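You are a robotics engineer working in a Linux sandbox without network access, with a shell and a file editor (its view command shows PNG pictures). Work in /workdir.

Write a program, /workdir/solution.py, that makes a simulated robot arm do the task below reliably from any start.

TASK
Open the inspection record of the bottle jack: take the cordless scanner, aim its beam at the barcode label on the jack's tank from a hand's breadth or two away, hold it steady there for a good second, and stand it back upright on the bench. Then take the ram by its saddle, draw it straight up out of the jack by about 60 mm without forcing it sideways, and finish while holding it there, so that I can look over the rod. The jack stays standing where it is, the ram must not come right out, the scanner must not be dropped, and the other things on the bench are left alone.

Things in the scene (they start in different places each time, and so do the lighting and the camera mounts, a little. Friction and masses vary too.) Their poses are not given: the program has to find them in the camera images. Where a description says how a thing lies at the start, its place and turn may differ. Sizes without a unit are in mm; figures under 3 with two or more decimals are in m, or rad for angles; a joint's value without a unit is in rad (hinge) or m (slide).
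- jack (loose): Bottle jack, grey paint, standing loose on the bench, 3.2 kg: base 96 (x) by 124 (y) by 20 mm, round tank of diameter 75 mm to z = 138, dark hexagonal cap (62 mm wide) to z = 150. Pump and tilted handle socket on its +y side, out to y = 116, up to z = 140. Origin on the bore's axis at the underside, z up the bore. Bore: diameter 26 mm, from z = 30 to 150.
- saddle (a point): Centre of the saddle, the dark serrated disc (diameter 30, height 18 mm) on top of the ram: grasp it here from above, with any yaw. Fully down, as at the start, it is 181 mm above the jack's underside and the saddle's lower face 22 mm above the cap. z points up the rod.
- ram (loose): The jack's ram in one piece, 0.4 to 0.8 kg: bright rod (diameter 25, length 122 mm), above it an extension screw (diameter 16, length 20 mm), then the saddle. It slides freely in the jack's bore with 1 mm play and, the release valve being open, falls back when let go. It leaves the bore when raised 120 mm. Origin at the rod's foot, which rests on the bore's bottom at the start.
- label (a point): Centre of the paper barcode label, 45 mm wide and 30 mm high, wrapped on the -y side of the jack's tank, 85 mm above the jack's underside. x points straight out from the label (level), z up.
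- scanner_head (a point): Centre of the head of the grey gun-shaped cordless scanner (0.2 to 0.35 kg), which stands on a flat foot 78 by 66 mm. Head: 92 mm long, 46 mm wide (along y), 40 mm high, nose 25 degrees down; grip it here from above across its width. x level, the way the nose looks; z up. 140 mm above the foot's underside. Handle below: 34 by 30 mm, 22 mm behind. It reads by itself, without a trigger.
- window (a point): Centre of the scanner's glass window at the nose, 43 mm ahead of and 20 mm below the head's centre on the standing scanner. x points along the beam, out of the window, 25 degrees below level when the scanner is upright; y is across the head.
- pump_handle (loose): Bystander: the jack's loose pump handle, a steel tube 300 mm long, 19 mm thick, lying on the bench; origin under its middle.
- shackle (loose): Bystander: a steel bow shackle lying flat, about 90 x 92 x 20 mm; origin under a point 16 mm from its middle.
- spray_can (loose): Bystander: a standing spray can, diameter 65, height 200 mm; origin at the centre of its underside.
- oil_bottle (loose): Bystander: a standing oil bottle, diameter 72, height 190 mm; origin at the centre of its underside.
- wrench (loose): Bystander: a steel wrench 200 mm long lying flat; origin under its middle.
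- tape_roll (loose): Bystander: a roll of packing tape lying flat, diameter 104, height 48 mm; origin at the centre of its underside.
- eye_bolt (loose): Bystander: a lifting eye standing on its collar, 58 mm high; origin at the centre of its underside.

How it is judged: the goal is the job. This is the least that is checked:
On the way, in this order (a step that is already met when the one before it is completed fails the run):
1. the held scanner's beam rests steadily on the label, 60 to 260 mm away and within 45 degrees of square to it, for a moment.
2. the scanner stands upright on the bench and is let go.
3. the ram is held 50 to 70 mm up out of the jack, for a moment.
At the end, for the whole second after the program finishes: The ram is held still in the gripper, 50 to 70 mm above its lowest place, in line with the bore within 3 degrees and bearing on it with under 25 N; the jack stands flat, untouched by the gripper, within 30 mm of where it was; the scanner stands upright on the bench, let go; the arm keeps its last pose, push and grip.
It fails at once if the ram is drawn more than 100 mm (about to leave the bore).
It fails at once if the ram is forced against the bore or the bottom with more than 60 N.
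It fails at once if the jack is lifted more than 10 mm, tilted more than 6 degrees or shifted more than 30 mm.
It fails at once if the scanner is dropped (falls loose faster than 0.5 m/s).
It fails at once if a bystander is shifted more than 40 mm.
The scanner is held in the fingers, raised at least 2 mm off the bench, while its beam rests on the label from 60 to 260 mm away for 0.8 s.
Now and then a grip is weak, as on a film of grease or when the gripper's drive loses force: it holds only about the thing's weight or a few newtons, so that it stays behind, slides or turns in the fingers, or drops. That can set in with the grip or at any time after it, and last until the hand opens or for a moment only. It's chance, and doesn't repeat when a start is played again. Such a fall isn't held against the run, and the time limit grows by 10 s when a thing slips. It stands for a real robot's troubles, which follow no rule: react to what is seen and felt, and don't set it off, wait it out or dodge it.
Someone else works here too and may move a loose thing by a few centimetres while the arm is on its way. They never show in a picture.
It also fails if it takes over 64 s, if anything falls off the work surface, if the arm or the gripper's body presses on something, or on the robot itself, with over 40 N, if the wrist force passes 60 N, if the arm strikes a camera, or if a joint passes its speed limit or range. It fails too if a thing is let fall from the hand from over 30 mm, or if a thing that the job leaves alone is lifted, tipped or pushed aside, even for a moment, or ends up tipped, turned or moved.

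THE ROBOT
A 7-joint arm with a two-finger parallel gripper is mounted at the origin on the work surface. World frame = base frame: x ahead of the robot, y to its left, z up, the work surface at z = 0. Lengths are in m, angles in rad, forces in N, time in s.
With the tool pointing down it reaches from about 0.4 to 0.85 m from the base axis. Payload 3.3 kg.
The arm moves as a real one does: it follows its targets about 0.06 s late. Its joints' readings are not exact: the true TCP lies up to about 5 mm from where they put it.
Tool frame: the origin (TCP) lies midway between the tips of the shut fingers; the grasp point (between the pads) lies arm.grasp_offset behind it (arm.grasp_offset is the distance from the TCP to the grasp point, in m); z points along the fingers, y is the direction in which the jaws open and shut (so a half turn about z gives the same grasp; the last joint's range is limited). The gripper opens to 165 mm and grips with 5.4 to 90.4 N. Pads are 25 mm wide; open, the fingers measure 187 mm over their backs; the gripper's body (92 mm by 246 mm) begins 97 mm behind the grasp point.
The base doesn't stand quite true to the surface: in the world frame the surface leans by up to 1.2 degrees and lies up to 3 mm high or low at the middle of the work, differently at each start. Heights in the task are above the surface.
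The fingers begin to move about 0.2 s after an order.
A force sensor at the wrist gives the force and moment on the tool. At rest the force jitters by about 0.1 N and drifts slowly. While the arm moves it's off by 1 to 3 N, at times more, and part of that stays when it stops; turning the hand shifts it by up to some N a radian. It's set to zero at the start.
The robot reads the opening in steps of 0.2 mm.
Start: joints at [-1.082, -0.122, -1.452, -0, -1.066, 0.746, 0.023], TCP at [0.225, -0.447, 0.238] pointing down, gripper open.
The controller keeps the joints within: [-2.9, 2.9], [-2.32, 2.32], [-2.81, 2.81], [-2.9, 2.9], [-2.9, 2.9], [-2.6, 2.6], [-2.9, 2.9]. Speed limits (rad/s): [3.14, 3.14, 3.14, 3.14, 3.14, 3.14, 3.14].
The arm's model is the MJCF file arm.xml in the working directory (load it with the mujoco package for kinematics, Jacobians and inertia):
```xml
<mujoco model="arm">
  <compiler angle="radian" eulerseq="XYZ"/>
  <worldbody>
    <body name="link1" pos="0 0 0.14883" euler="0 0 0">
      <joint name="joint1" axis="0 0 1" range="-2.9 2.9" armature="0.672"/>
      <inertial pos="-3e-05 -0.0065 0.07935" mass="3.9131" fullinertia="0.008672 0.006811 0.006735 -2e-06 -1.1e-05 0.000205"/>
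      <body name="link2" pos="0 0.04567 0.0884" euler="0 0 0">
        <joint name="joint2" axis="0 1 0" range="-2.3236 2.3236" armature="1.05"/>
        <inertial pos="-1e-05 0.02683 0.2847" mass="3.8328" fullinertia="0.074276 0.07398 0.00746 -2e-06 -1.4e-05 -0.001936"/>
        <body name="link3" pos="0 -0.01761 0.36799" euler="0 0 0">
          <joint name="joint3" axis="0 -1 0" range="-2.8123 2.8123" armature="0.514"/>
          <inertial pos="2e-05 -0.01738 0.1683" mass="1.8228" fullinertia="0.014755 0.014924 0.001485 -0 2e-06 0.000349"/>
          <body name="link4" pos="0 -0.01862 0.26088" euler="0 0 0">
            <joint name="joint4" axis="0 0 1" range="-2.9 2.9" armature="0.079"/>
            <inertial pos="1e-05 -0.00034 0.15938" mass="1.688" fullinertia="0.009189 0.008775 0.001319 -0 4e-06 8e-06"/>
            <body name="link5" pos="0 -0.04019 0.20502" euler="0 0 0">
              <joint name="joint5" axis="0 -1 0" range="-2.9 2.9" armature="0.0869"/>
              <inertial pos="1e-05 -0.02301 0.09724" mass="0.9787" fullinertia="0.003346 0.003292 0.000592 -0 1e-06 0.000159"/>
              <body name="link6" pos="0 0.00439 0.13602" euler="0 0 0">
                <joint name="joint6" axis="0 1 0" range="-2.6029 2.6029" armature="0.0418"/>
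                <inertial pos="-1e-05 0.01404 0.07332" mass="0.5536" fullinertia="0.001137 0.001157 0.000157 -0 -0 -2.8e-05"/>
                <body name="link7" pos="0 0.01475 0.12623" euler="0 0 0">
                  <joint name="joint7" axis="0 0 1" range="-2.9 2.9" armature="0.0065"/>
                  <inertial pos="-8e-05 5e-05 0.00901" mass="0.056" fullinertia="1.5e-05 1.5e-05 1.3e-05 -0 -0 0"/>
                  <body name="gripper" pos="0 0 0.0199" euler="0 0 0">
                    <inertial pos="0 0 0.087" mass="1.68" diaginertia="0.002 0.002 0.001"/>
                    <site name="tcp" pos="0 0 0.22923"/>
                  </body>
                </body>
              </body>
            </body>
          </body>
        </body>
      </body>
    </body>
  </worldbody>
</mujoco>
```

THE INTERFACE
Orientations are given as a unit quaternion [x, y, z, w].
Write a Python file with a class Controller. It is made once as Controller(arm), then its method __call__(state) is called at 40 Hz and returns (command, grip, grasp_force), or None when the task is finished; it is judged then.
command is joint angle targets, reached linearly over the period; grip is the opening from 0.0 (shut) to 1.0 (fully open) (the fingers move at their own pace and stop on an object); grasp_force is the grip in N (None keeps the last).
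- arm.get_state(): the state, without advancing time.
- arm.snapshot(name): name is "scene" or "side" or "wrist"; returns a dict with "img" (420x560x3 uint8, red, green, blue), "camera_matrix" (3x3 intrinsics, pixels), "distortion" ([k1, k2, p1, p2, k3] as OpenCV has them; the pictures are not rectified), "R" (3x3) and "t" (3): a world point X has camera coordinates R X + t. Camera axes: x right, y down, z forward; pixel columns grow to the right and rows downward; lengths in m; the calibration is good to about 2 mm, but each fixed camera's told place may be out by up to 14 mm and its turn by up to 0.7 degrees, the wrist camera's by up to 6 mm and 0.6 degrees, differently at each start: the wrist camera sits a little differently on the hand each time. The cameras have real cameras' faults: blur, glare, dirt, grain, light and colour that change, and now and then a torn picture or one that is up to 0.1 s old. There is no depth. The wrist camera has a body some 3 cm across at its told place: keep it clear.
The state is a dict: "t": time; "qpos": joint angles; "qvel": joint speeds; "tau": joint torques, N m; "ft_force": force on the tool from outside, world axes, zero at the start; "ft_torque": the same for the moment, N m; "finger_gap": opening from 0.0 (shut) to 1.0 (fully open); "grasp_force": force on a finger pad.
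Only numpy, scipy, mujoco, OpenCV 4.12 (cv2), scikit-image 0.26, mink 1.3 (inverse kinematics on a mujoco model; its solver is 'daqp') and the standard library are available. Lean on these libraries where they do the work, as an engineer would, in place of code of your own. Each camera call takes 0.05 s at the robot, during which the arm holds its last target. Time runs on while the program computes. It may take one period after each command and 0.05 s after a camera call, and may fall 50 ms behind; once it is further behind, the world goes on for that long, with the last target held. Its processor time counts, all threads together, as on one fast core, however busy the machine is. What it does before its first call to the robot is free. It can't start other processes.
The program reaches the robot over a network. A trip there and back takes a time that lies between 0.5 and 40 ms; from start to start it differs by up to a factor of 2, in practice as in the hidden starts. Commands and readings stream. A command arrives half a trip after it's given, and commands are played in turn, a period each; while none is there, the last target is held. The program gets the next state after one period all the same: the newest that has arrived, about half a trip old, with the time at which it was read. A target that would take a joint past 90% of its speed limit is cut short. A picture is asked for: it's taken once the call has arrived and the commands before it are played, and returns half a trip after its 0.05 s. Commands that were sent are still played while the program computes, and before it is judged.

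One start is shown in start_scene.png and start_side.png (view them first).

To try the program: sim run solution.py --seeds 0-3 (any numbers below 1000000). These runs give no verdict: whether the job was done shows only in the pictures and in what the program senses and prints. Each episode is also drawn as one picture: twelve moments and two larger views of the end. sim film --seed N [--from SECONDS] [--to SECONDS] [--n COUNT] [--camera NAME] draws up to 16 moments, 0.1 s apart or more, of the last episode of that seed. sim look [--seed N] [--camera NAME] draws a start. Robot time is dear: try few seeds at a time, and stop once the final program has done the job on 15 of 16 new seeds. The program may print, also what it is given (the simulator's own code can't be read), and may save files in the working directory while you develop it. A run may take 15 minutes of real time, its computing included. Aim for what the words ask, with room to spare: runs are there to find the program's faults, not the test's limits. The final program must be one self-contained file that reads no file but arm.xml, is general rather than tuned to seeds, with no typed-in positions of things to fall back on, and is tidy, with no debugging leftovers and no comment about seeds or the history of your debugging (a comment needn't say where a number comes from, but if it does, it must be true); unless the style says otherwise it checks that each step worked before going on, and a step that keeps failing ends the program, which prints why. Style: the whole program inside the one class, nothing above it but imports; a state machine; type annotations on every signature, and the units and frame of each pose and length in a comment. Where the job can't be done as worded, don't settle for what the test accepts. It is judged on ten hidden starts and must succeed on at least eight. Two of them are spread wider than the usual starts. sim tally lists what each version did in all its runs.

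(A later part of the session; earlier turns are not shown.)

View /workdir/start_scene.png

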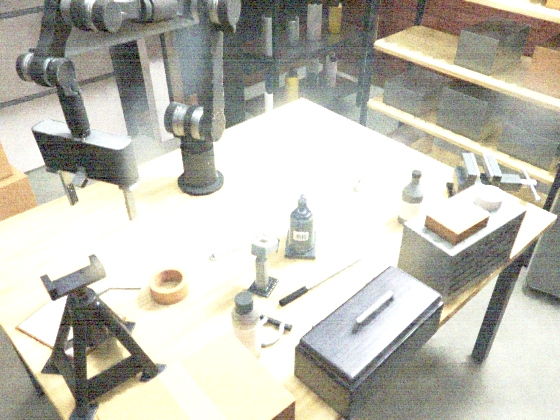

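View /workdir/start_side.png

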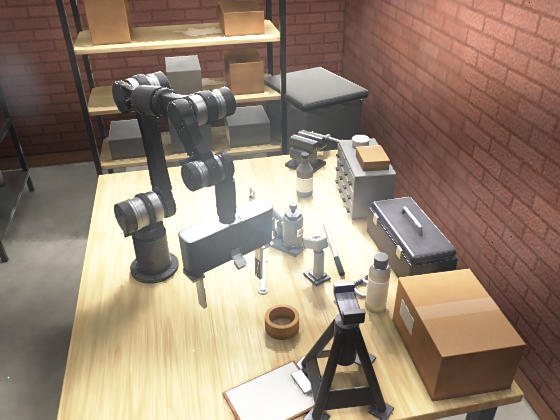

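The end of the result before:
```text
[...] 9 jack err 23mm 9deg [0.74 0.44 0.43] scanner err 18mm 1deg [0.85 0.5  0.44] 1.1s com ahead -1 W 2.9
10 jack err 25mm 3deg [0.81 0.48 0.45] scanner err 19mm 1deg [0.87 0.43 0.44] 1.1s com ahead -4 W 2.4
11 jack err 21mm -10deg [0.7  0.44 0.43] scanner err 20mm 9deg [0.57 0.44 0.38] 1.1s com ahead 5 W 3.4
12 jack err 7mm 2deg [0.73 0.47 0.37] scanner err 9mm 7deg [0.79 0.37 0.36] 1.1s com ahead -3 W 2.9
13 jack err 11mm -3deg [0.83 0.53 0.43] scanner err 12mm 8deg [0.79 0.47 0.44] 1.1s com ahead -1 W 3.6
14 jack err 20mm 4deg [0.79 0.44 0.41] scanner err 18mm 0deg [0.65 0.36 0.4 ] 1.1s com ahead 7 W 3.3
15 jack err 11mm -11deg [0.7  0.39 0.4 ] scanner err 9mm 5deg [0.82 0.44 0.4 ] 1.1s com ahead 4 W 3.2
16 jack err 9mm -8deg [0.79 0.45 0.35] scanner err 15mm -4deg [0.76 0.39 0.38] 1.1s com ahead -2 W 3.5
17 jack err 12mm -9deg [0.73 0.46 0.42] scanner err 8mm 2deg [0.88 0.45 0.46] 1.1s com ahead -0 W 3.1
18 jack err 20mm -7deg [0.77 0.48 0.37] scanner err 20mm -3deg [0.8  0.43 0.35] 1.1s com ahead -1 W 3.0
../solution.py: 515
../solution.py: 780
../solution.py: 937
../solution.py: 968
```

```bash
cd /workdir; wc -l solution.py; sed -n 1,480p solution.py
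```

```bash
cd /workdir; sed -n 480,600p solution.py; for n in 780 937 968; do sed -n ${n}p solution.py; done
```

```text
980 solution.py
from collections import Counter
from itertools import product
from typing import Any, Callable, Generator, NamedTuple, Optional, Sequence

import cv2
import mink
import mujoco
import numpy as np
from scipy.interpolate import BPoly
from scipy.spatial.transform import Rotation


class Controller:
    """Scans the jack's label, stands the scanner back, then draws the ram and holds it.

    A state machine: each state is a generator that yields once per control period and returns
    the name of the next state. Things are found by fitting the outlines of simple solid models
    to the pictures, in one filter that also corrects the cameras and finds the bench's lean.

    Units are m, rad, N and s, and the frame is the world (base) frame, unless a comment says
    otherwise. A "frame" is a 4x4 transform to the world. The hand frame lies at the grasp point,
    with x as the tool's, y across the jaws and z up the fingers. A "pose" is the hand frame as
    [x, y, z, roll, pitch, yaw] (intrinsic XYZ angles). The jack's and the scanner's frames lie
    on their undersides, below the bore and the head's centre.
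    """

    Step = Generator[None, None, Any]

    class View(NamedTuple):
        """One picture, free of lens distortion."""

        camera: str
        intrinsics: np.ndarray  # 3x3, px
        told: np.ndarray  # 4x4, world to camera, m, as told by the robot
        hand: np.ndarray  # hand frame when it was taken
        colour: np.ndarray  # red, green, blue
        slope: np.ndarray  # image gradient, from grey things toward the wood, 1/px
        direction: np.ndarray  # the same, smoothed, saturating at unit length
        free: np.ndarray  # pixels that the hand does not hide

    PERIOD = 0.025  # s
    MAX_ENTRIES = 7  # times a state may be entered before the program gives up
    FULL_GAP = 0.165  # m between the open fingers

    # Heights above the bench, m.
    HEAD_Z = 0.140
    SADDLE_Z = 0.181
    CARRY_Z = 0.032  # the carried scanner's foot: clears the things that lie flat
    TRANSIT_Z = 0.28  # the grasp point: clears the bottles
    LOOK_Z = 0.38  # the grasp point: clears the fixed clutter too

    DRAW = 0.060  # m, along the bore
    HEAD_WIDTH = 0.046  # m
    SADDLE_WIDTH = 0.030  # m
    GRIP_FORCE = 50.0  # N

    # The scanner's frame: points in m, and a direction.
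    SCANNER_GRASP = np.array([-0.012, 0.0, 0.134])  # near the line of its weight
    WINDOW = np.array([0.043, 0.0, 0.120])
    BEAM = np.array([np.cos(np.radians(25)), 0.0, -np.sin(np.radians(25))])
    # The jack's frame, m.
    LABEL = np.array([0.0, -0.0375, 0.085])

    # The estimate. Cameras: turn (rad) and shift (m) from the told place, in the camera's frame.
    # Bench: height at BENCH_MIDDLE (m) and slopes along x and y. Jack and scanner: x, y (m) and
    # yaw (rad) on the bench. Held: the gripped scanner's slide along the hand's x and z (m) and its
    # turn about the hand's y (rad).
    SLOTS = {
        "wrist": slice(0, 6), "scene": slice(6, 12), "side": slice(12, 18), "bench": slice(18, 21),
        "jack": slice(21, 24), "scanner": slice(24, 27), "held": slice(27, 30),
    }
    BENCH_MIDDLE = np.array([0.55, 0.0])  # m, x and y

    # ------------------------------------------------------------------ set-up and main loop

    def __init__(self, arm: Any) -> None:
        cv2.setNumThreads(1)
        self.arm = arm
        model = mujoco.MjModel.from_xml_path("arm.xml")
        self.commanded = mink.Configuration(model)
        self.measured = mink.Configuration(model)
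        self.tcp_task = mink.FrameTask("tcp", "site", 1.0, 0.5, lm_damping=1e-6)
        self.posture_task = mink.PostureTask(model, cost=[0, 0, 0, 0.02, 0, 0.01, 0], gain=0.05)
        self.tool = self._frame((np.pi, 0, 0), (0, 0, -arm.grasp_offset))  # TCP in the hand frame

        self.shapes = self._build_shapes()
        self.rectifiers: dict[str, tuple] = {}
        spread = [0.006] * 3 + [0.0035] * 3 + ([0.007] * 3 + [0.008] * 3) * 2 + [0.003, 0.012, 0.012]
        spread += [0.02, 0.02, 0.2] * 3
        self.estimate = np.zeros(len(spread))
        self.covariance = np.diag(np.square(spread))
        self.found: list[str] = []  # things that the wrist camera has confirmed
        self.bench_views: list[Controller.View] = []

        self.state = arm.get_state()
        self.commanded.update(self.state["qpos"])
        self.posture_task.set_target(self.state["qpos"])
        self.pose = self._to_pose(self._hand())
        self.gap = self.FULL_GAP  # m, ordered
        self.grip = np.eye(4)  # the scanner's frame in the hand frame, as it was gripped
        self.surveyed = np.zeros(3)  # where the survey saw the scanner: x, y in m, yaw in rad
        self.home = np.zeros(3)  # where it was first lifted, likewise
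        self.swing = 0.0  # rad, the beam's bearing from square to the label
        self.bow = 0.0  # m, sideways pull on the scanner's route
        self.tare = np.zeros(6)  # force (N) and moment (N m) on the empty hand
        self.ram_start = 0.0  # m, the hand's z when it gripped the ram
        self.saddle_look = np.zeros(0)  # the saddle in the wrist camera when it was gripped
        self.lifted = False
        self.scanned = False

        self.states: dict[str, Callable[[], Controller.Step]] = {
            "survey": self._survey,
            "approach_scanner": self._approach_scanner,
            "take_scanner": self._take_scanner,
            "carry_scanner": self._carry_scanner,
            "scan": self._scan,
            "return_scanner": self._return_scanner,
            "release_scanner": self._release_scanner,
            "approach_ram": self._approach_ram,
            "take_ram": self._take_ram,
            "draw_ram": self._draw_ram,
            "hold_ram": self._hold_ram,
            "release_ram": self._release_ram,
        }
        self.entries = Counter(["survey"])
        self.step = self._survey()
        self.trouble = ""

    def __call__(self, state: dict) -> Optional[tuple[np.ndarray, float, float]]:
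        self.state = state
        while True:
            try:
                next(self.step)
                return self.commanded.q, self.gap / self.FULL_GAP, self.GRIP_FORCE
            except StopIteration as end:
                name = end.value
            if name == "done":
                return None
            self.entries[name] += 1
            if self.entries[name] > self.MAX_ENTRIES:
                print(f"Giving up at '{name}': {self.trouble}")
                return None
            self.step = self.states[name]()

    def _say(self, message: str) -> None:
        print(f"{self.state['t']:5.1f} s: {message}")

    def _recover(self, trouble: str, next_state: str) -> str:
        self.trouble = trouble
        self._say(f"{trouble}; going to '{next_state}'")
        return next_state

    # ------------------------------------------------------------------ states

    def _survey(self) -> Step:
        """Find both things with the fixed cameras, and confirm each with the wrist camera."""
        vantage = np.array([0.44, -0.05, 0.45, 0.0, 0.0, np.pi])  # a pose that hides nothing
        above = np.r_[self.pose[:2], vantage[2], self.pose[3:]]
        yield from self._move([above, above, vantage])
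        views = yield from self._take_pictures()
        self.bench_views += views
        self.found = []
        # The hand turns between its two looks at the jack, which shows where its camera sits.
        for name, turn in (("jack", np.pi / 2), ("scanner", np.pi)):
            before = self.estimate, self.covariance
            for place in self._search(views[1:], name):
                self.estimate, self.covariance = before[0].copy(), before[1].copy()
                self.estimate[self.SLOTS[name]] = place
                self._forget(name)
                self._fit(views[1:], (name,))
                self._fit(views[:1], (name,))
                if (yield from self._look_down_at(name, np.arctan2(place[1], place[0]) + turn, self.LOOK_Z)):
                    self.found.append(name)
                    break
            else:
                self.estimate, self.covariance = before
                return self._recover(f"no standing {name} found", "survey")
        self.surveyed = self.estimate[self.SLOTS["scanner"]].copy()
        return "approach_ram" if self.scanned else "approach_scanner"

    def _approach_scanner(self) -> Step:
        """Measure the scanner from close by, the hand already turned for the grip."""
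        self.gap = 0.08
        if (yield from self._look_down_at("scanner", self._grasp_pose("scanner", self._scanner_grasp())[5])):
            return "take_scanner"
        return self._recover("lost sight of the scanner", "survey")

    def _take_scanner(self) -> Step:
        """Grip the head from above and lift the scanner off the bench."""
        if not (yield from self._descend_on("scanner", self._scanner_grasp(), 0.065)):
            return self._recover("could not close in on the scanner", "approach_scanner")
        firm = yield from self._grip(self.HEAD_WIDTH, 0.04, self._wait)
        self._note_grip()
        if not firm:
            return self._recover("no firm grip on the head", "release_scanner")
        if not self.lifted:
            self.home = self.estimate[self.SLOTS["scanner"]].copy()
        yield from self._move([self._raised(self.pose, self.CARRY_Z)], speed=0.08)
        if not (yield from self._scanner_hangs(("jack",))):
            return self._recover("the scanner slipped when lifted", "release_scanner")
        if not self.lifted:
            self.lifted = True
            self._plan_route()
        return "return_scanner" if self.scanned else "carry_scanner"

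    def _carry_scanner(self) -> Step:
        """Bring the scanner in front of the label."""
        if (yield from self._carry_to(self._aim_place(self.swing))):
            return "scan"
        return self._recover("the scanner slipped on the way", "release_scanner")

    def _scan(self) -> Step:
        """Hold the beam on the label, and see that it is there before and after."""
        was_on_label = False
        for _ in range(6):
            if not (yield from self._scanner_hangs(("jack",))):
                return self._recover("the scanner slipped while aiming", "release_scanner")
            miss = self._beam_miss()
            if was_on_label and miss < 0.009:
                self._say(f"label scanned, the beam {miss * 1e3:.0f} mm from its centre")
                self.scanned = True
                return "return_scanner"
            was_on_label = miss < 0.006
            if was_on_label:
                yield from self._wait(1.0)
            else:
                yield from self._carry_to(self._aim_place(self.swing))
        return self._recover("the beam does not rest on the label", "release_scanner")

    def _return_scanner(self) -> Step:
        """Carry the scanner back to where it stood."""
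        if (yield from self._carry_to(self.home)) and (yield from self._scanner_hangs()):
            return "release_scanner"
        return self._recover("the scanner slipped on the way back", "release_scanner")

    def _release_scanner(self) -> Step:
        """Stand the scanner on the bench below it, let go, and see that it stands."""
        if self._spans(self.HEAD_WIDTH):
            if self._foot_clearance() > 0.022 and self._is_littered(self._held_place()):
                yield from self._carry_to(self.home)
            yield from self._set_down()
        self.estimate[self.SLOTS["scanner"]] = self._held_place()
        self._forget("scanner")
        self.gap = 0.08
        yield from self._wait(0.55)
        yield from self._move([self._at_height(self.TRANSIT_Z)], speed=0.25)
        if not self._track((yield from self._take_pictures()), ("scanner",))["scanner"]:
            if not (yield from self._look_down_at("scanner", self.pose[5])):
                return self._recover("the scanner is not standing where it was let go", "survey")
        if self.scanned and not self._is_littered(self.estimate[self.SLOTS["scanner"]]):
            return "approach_ram"
        return "take_scanner"

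    def _approach_ram(self) -> Step:
        """Measure the jack from close by, the hand already turned for the grip."""
        self.gap = 0.07
        if (yield from self._look_down_at("jack", self._grasp_pose("jack", self._saddle_grasp())[5])):
            return "take_ram"
        return self._recover("lost sight of the jack", "survey")

    def _take_ram(self) -> Step:
        """Grip the saddle, giving way sideways so that the jaws centre on it."""
        if not (yield from self._descend_on("jack", self._saddle_grasp(), 0.045)):
            return self._recover("could not close in on the saddle", "approach_ram")
        firm = yield from self._grip(self.SADDLE_WIDTH, 0.013, self._give_way)
        self.ram_start = self._hand()[2, 3]
        if not firm:
            return self._recover("no firm grip on the saddle", "release_ram")
        self._command(np.r_[self._hand()[:2, 3], self.pose[2:]])  # stay where the jaws have pulled the hand
        view, = yield from self._take_pictures(("wrist",))
        self.saddle_look = self._saddle_patch(view, 0.0)
        return "draw_ram"

    def _draw_ram(self) -> Step:
        """Draw the ram up along the bore."""
        if (yield from self._slide_ram(self.DRAW, 0.03)):
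            return "hold_ram"
        return self._recover("the ram slipped or bound while drawn", "release_ram")

    def _hold_ram(self) -> Step:
        """Check that the ram hangs still in the fingers, at the right height and free in the bore."""
        slides = []
        for _ in range(2):
            yield from self._give_way(0.35)
            slides.append((yield from self._ram_slide()))
        load = (yield from self._mean_wrench()) - self.tare
        drawn = self._hand()[2, 3] - self.ram_start - slides[1]
        held = self._grips(self.SADDLE_WIDTH) and load[2] < -2.0 and slides[1] - slides[0] < 0.0012
        if not held or abs(drawn - self.DRAW) > 0.005:
            return self._recover("the ram slipped", "release_ram")
        if np.linalg.norm(load[:2]) > 6.0:
            return self._recover("the ram bears on the bore", "hold_ram")
        self._say(f"holding the ram {drawn * 1e3:.0f} mm up")
        return "done"

    def _release_ram(self) -> Step:
        """Lower the ram if it is still in the fingers, then let go and back off."""
        if self._spans(self.SADDLE_WIDTH):
            drawn = self._hand()[2, 3] - self.ram_start
            if drawn > 0.003:
                drawn -= yield from self._ram_slide()
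                yield from self._slide_ram(-max(drawn - 0.001, 0.0), 0.05)
        self.gap = 0.07
        yield from self._wait(0.5)
        yield from self._move([self._at_height(self.ram_start + 0.045)], speed=0.15)
        return "take_ram"

    # ------------------------------------------------------------------ parts of the states

    def _look_down_at(self, name: str, yaw: float, height: float = TRANSIT_Z) -> Step:
        """Bring a thing into the wrist camera's open quarter; return whether it is seen there.

        The hand takes the given yaw (rad), with the grasp point at z = `height` m.
        """
        aside = self._frame((0, 0, yaw))[:2, :2] @ (0.085, 0.095)  # m, from the thing to the hand
        where = self.estimate[self.SLOTS[name]][:2] + aside
        radius = np.linalg.norm(where)
        where *= np.clip(radius, 0.34, 0.97 - 0.9 * height) / radius  # m, the arm's reach at that height
        goal = self._to_pose(self._frame((0, 0, yaw), (*where, height)))
        yield from self._move([np.r_[goal[:2], max(height, self.pose[2]), goal[3:]], goal])
        for _ in range(2):
            views = yield from self._take_pictures()
            self._track(views, sorted({name, *self.found}))
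            if self._agreement(views[0], name) > 0.55:
                self.bench_views.append(views[0])
                return True
        return False

    def _grasp_pose(self, name: str, grasp: np.ndarray) -> np.ndarray:
        """The pose for a grasp, which is the hand frame in the thing's frame."""
        return self._to_pose(self._thing(name) @ grasp)

    def _descend_on(self, name: str, grasp: np.ndarray, hover: float) -> Step:
        """Stop `hover` m above the grasp, then go down to it, checking at both that the thing is there."""
        for _ in range(3):
            above = self._raised(self._grasp_pose(name, grasp), hover)
            if np.linalg.norm(above[:3] - self.pose[:3]) > 0.003:
                yield from self._move([np.r_[above[:2], max(above[2], self.pose[2]), above[3:]], above], 0.25)
            self._track((yield from self._take_pictures()), (name,))
            goal = self._grasp_pose(name, grasp)
            if np.linalg.norm(goal[:2] - self.pose[:2]) > 0.008:
                continue
            start = self._wrench()
            arrived = yield from self._move(
                [self._raised(goal, hover / 2), goal], 0.09, lambda: self._wrench()[2] - start[2] > 8.0)
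            if arrived:
                self._track((yield from self._take_pictures(("scene", "side"))), (name,))
                if np.linalg.norm(self._grasp_pose(name, grasp)[:2] - goal[:2]) < 0.005:
                    self.tare = yield from self._mean_wrench()
                    return True
            yield from self._move([self._at_height(above[2])], 0.15)
        yield from self._move([self._at_height(self.TRANSIT_Z)], 0.25)
        return False

    def _scanner_grasp(self) -> np.ndarray:
        """Of the two grasps on the head, the one that keeps the last joint further from its stops."""
        places = (self.estimate[self.SLOTS["scanner"]], self._aim_place(0.0))
        grasps = [self._frame((0, 0, turn), self.SCANNER_GRASP) for turn in (0.0, np.pi)]
        return min(grasps, key=lambda grasp: max(
            abs(self._last_joint(self._standing(place) @ grasp)) for place in places))

    def _saddle_grasp(self) -> np.ndarray:
        """A grasp with the jaws along the jack's y, which leaves bare bench behind the saddle."""
        grasps = [self._frame((0, 0, turn), (0, 0, self.SADDLE_Z)) for turn in (0.0, np.pi)]
        return min(grasps, key=lambda grasp: abs(self._last_joint(self._thing("jack") @ grasp)))

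    def _spans(self, width: float) -> bool:
        """Whether the fingers are about `width` m apart."""
        return abs(self._finger_gap() - width) < 0.004

    def _grips(self, width: float) -> bool:
        """Whether the fingers press firmly on something `width` m wide."""
        return self._spans(width) and self.state["grasp_force"] > 0.85 * self.GRIP_FORCE

    def _grip(self, width: float, speed: float, hold: Callable[[float], Step]) -> Step:
        """Shut the fingers on something `width` m wide, the last of the way at `speed` m/s.

        `hold` runs the arm meanwhile. A weak grip is taken anew; returns whether it ends up firm.
        """
        for attempt in range(3):
            if attempt:
                self._say("the grip is weak; taking it anew")
                self.gap = width + 0.03
                yield from hold(0.4)
            self.gap = width + 0.008
            yield from hold(0.15)
            while self.gap > width - 0.002:
                self.gap -= speed * self.PERIOD
                yield from hold(self.PERIOD)
            self.gap = 0.0
            yield from hold(0.5)
            if self._grips(width) or not self._spans(width):
                break
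        return self._grips(width)

    def _note_grip(self) -> None:
        """Record where the scanner lies in the hand, the jaws having centred and squared it."""
        grip = np.linalg.inv(self._hand()) @ self._thing("scanner")
        self.grip = self._frame((0, 0, np.pi * (grip[0, 0] < 0)), grip[:3, 3] * (1, 0, 1))
        self.estimate[self.SLOTS["held"]] = 0.0

    def _scanner_hangs(self, others: Sequence[str] = ()) -> Step:
        """Measure the scanner in the hand; return whether it hangs there firmly, clear of the bench."""
        seen = self._track((yield from self._take_pictures()), ("held", *others))["held"]
        if not seen and (yield from self._mean_wrench())[2] - self.tare[2] > -1.0:
            return False
        turned = abs(self.estimate[self.SLOTS["held"]][2])
        return self._grips(self.HEAD_WIDTH) and self._foot_clearance() > 0.015 and turned < 0.2

    def _foot_clearance(self) -> float:
        """Height of the held scanner's lowest point above the bench, m."""
        on_bench = np.linalg.inv(self._standing(self._held_place())) @ self._thing("held")
        return float((self.shapes["held"][-1] @ on_bench[2]).min())

    def _held_place(self) -> np.ndarray:
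        """The place (x, y in m, yaw in rad) on the bench below the held scanner."""
        held = self._thing("held")
        return np.r_[held[:2, 3], np.arctan2(-held[0, 1], held[1, 1])]

    def _holding_pose(self, place: np.ndarray, height: float) -> np.ndarray:
        """The pose that holds the scanner upright, `height` m above a place."""
        grip = self._thing("held", hand=np.eye(4))
        return self._to_pose(self._standing(place) @ self._frame(shift=(0, 0, height)) @ np.linalg.inv(grip))

    def _aim_place(self, swing: float) -> np.ndarray:
        """The place above which the carried scanner's beam meets the label, `swing` rad off square."""
        reach = (self.LABEL[2] - self.WINDOW[2] - self.CARRY_Z) / self.BEAM[2]  # m along the beam
        spot = self.WINDOW + reach * self.BEAM
        yaw = self.estimate[self.SLOTS["jack"]][2] + np.pi / 2 + swing
        label = self._thing("jack") @ np.r_[self.LABEL, 1.0]
        return np.r_[label[:2] - spot[0] * np.array([np.cos(yaw), np.sin(yaw)]), yaw]

    def _beam_miss(self) -> float:
        """Distance from the label's centre to where the beam meets the label's plane, m."""
        scanner = np.linalg.inv(self._thing("jack")) @ self._thing("held")
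        window, beam = scanner[:3] @ np.r_[self.WINDOW, 1.0], scanner[:3, :3] @ self.BEAM
        return float(np.linalg.norm(window + beam * (self.LABEL[1] - window[1]) / beam[1] - self.LABEL))

    def _carry_to(self, place: np.ndarray) -> Step:
        """Carry the scanner slowly, stopping to look if the load changes; return whether it got there."""
        whole_way = np.linalg.norm(self._aim_place(self.swing)[:2] - self.home[:2])
        for _ in range(4):
            goal = self._holding_pose(place, self.CARRY_Z)
            left = np.linalg.norm(goal[:2] - self.pose[:2]) / max(whole_way, 0.01)
            middle = (self.pose + goal) / 2
            middle[:2] += self._bow_offset(self.swing, self.bow) * min(left, 1.0) ** 2
            middle[2] = max(middle[2], goal[2])
            if (yield from self._move([middle, goal], 0.09, self._load_watch())):
                return True
            if not (yield from self._scanner_hangs()):
                return False
        return (yield from self._move([self._holding_pose(place, self.CARRY_Z)], 0.05))

    def _load_watch(self) -> Callable[[], bool]:
        """A test, to be run every period, for a sudden change in what the fingers carry."""
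        fast, slow = self._wrench(), self._wrench()
        was_firm = self._grips(self.HEAD_WIDTH)

        def changed() -> bool:
            fast[:] += 0.4 * (self._wrench() - fast)
            slow[:] += 0.04 * (self._wrench() - slow)
            change = fast - slow
            return bool(change[2] > 1.4 or np.linalg.norm(change[3:5]) > 0.2
                        or self._grips(self.HEAD_WIDTH) != was_firm)

        return changed

    def _set_down(self) -> Step:
        """Lower the held scanner, upright, until the bench takes its weight."""
        place = self._held_place()
        if self._foot_clearance() > 0.008:
            start = self._wrench()
            yield from self._move([self._holding_pose(place, 0.005)], 0.06,
                                  lambda: self._wrench()[2] - start[2] > 6.0)

        def stands() -> bool:
            push = self._wrench()[2] - self.tare[2]  # N; a weak grip can't push, only shed the weight
            return push > (1.5 if self._foot_clearance() > -0.004 else -1.0)

        yield from self._move([self._holding_pose(place, -0.035)], 0.012, stands)
```

```text
        yield from self._move([self._holding_pose(place, -0.035)], 0.012, stands)

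    def _give_way(self, seconds: float, rise: float = 0.0) -> Step:
        """Yield to sideways load on the fingers, while rising `rise` m a period along the bore."""
        lever, dead_band, gain = 0.23, 0.5, 0.001  # m from the sensor to the load; N; m/s per N
        for _ in self._wait(seconds):
            moment = self._wrench()[3:] - self.tare[3:]  # steadier than the force while moving
            push = np.array([-moment[1], moment[0]]) / lever
            push -= np.clip(push, -dead_band, dead_band)
            pose = self._raised(self.pose, rise)
            pose[:2] += np.clip(gain * push, -0.006, 0.006) * self.PERIOD
            self._command(pose)
            yield

    def _slide_ram(self, distance: float, speed: float) -> Step:
        """Move the ram up the bore by `distance` m at `speed` m/s; return False if it resists or is lost."""
        for share in np.diff(self._progress(abs(distance) / speed, 0.4), prepend=0.0):
            load = np.sign(distance) * (self.tare[2] - self._wrench()[2])  # N against the move
            if load > (20.0 if distance > 0 else 5.0) or not self._spans(self.SADDLE_WIDTH):
                return False
            yield from self._give_way(self.PERIOD, share * distance)
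        return True

    def _saddle_patch(self, view: View, slide: float) -> np.ndarray:
        """The normalised look of a strip over the saddle's top and far rim, if it has slid `slide` m down."""
        strip = np.array([(x, y, 0.009 - slide, 1.0)  # m, hand frame
                          for x in np.linspace(-0.010, 0.019, 59) for y in np.linspace(-0.010, -0.004, 7)])
        pixels = self._project(self._camera(view, self.estimate) @ view.hand, strip).astype(np.float32)
        patch = np.sqrt(cv2.remap(view.colour, pixels[None], None, cv2.INTER_LINEAR)[0].mean(1))
        patch -= patch.mean()
        return patch / (np.linalg.norm(patch) + 1e-6)

    def _ram_slide(self) -> Step:
        """How far the ram has slid down in the fingers since the grip, m."""
        view, = yield from self._take_pictures(("wrist",))
        return max(np.arange(-0.002, 0.022, 0.0005), key=lambda slide: self._saddle_patch(view, slide) @ self.saddle_look)

    # ------------------------------------------------------------------ the scanner's route

    def _bow_offset(self, swing: float, bow: float) -> np.ndarray:
        """Shift (x, y in m) of the route's middle control point, `bow` m to the left."""
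        way = self._aim_place(swing)[:2] - self.home[:2]
        return bow * np.array([-way[1], way[0]]) / max(np.linalg.norm(way), 0.1)

    def _bare_wood(self, view: View) -> Optional[np.ndarray]:
        """The pixels that have the bench's colour and no edge; None if the picture can't tell."""
        bench = np.c_[self.BENCH_MIDDLE + self._square_grid(25, 0.02) - (0.05, 0.05), np.zeros(625), np.ones(625)]
        samples = self._project(self._camera(view, self.estimate), bench)
        samples = samples[self._pixels(view.free, samples)]
        level = np.log(cv2.GaussianBlur(view.colour, (0, 0), 1.0) + 8.0)
        typical = np.median(self._pixels(level, samples), axis=0) if len(samples) > 20 else None
        if typical is None or typical[1] > np.log(245):  # out of view, or washed out
            return None
        red, green, blue = cv2.split(level - typical)
        wood = (abs(red - green) < 0.07) & (abs(green - blue) < 0.14) & (green > -0.7)
        wood &= np.hypot(view.direction[..., 0], view.direction[..., 1]) < 0.7
        return cv2.erode(wood.astype(np.uint8), np.ones((3, 3))) > 0

    def _clutter(self, points: np.ndarray) -> np.ndarray:
        """How surely (0 to 1) each point (homogeneous, m) is inside something: few views see wood behind it."""
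        looks, blocked = np.zeros(len(points)), np.zeros(len(points))
        for view in self.bench_views:
            wood = self._bare_wood(view)
            if wood is not None:
                camera, free = self._camera(view, self.estimate), view.free.copy()
                for place in (self.surveyed, self.home):  # the scanner is not in its own way
                    self._hide(free, camera @ self._standing(place), "scanner")
                pixels = self._project(camera, points)
                shown = self._pixels(cv2.erode(free.view(np.uint8), np.ones((11, 11))), pixels) > 0
                looks += shown
                blocked += shown & ~self._pixels(wood, pixels)
        return np.clip(((blocked + 0.25) / (looks + 0.5) - 0.45) / 0.4, 0.0, 1.0)

    def _is_littered(self, place: np.ndarray) -> bool:
        """Whether something lies where the scanner's foot would stand, at a place other than its own."""
        foot = np.array([(x, y, 0.005, 1.0)  # m, scanner's frame
                         for x in np.linspace(-0.055, 0.023, 14) for y in np.linspace(-0.033, 0.033, 12)])
        away = self.lifted and np.linalg.norm(place[:2] - self.home[:2]) > 0.02
        return bool(away and np.mean(self._clutter(foot @ self._standing(place).T) > 0.5) > 0.08)

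    def _plan_route(self) -> None:
        """Choose the aim's bearing and the route's bow that keep the scanner over bare bench."""
        cell = 0.005  # m
        corner = (self.home[:2] + self._aim_place(0.0)[:2]) / 2 - 60 * cell
        grid = corner + cell * np.stack(np.meshgrid(np.arange(120), np.arange(120)), -1).reshape(-1, 2)
        layers = [np.c_[grid, self._bench_height(grid) + height, np.ones(len(grid))]
                  for height in (0.005, self.CARRY_Z + 0.008, 0.12)]  # m: flat, in the foot's way, tall
        flat, low, tall = self._clutter(np.vstack(layers)).reshape(3, 120, 120)
        cost = flat + cv2.GaussianBlur(10 * low ** 2 + 10 * tall ** 2, (0, 0), 1.5)
        outline = np.array([(-0.065, -0.045), (0.055, -0.045), (0.055, 0.045), (-0.065, 0.045)])  # m, scanner's frame

        def swept(places: np.ndarray) -> np.ndarray:
            mask = np.zeros(cost.shape, np.uint8)
            for x, y, yaw in places:
                polygon = outline @ self._frame((0, 0, yaw))[:2, :2].T + (x, y)
                cv2.fillConvexPoly(mask, np.rint((polygon - corner) / cell).astype(np.int32), 1)
            return mask > 0

        def price(choice: tuple[float, float]) -> float:
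            swing, bow = choice
            aim = self._aim_place(swing)
            aim[2] = self.home[2] + self._wrap(aim[2] - self.home[2])
            middle = (self.home + aim) / 2 + np.r_[self._bow_offset(swing, bow), 0.0]
            route = self._curve([self.home, middle, aim], 16)
            cramped = max(0.38 - np.linalg.norm(route[:, :2], axis=1).min(), 0.0)  # m too near the base
            length = np.linalg.norm(np.diff(route[:, :2], axis=0), axis=1).sum()
            return cost[swept(route)].sum() + 200 * abs(swing) + 500 * abs(bow) + 1000 * length + 5000 * cramped

        choices = product(np.radians([0, -10, 10, -20, 20]), [0.0, -0.06, 0.06, -0.12, 0.12, -0.2, 0.2])
        self.swing, self.bow = min(choices, key=price)

    # ------------------------------------------------------------------ motion and sensing

    def _hand(self) -> np.ndarray:
        """The hand frame, from the joints' readings."""
        self.measured.update(self.state["qpos"])
        return self.measured.get_transform_frame_to_world("tcp", "site").as_matrix() @ np.linalg.inv(self.tool)

    def _finger_gap(self) -> float:
        """The measured opening, m."""
        return self.state["finger_gap"] * self.FULL_GAP
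            cv2.fillConvexPoly(free.view(np.uint8), cv2.convexHull(np.rint(self._project(matrix, part)).astype(np.int32)), 0)
    def _find_shift(self, view: View, pixels: np.ndarray, normals: np.ndarray, reach: float) -> tuple[np.ndarray, np.ndarray]:
                jacobian[:, :size] = ((self._project(matrix + slopes[index], points) - pixels) * normals).sum(2).T / 1e-5
```

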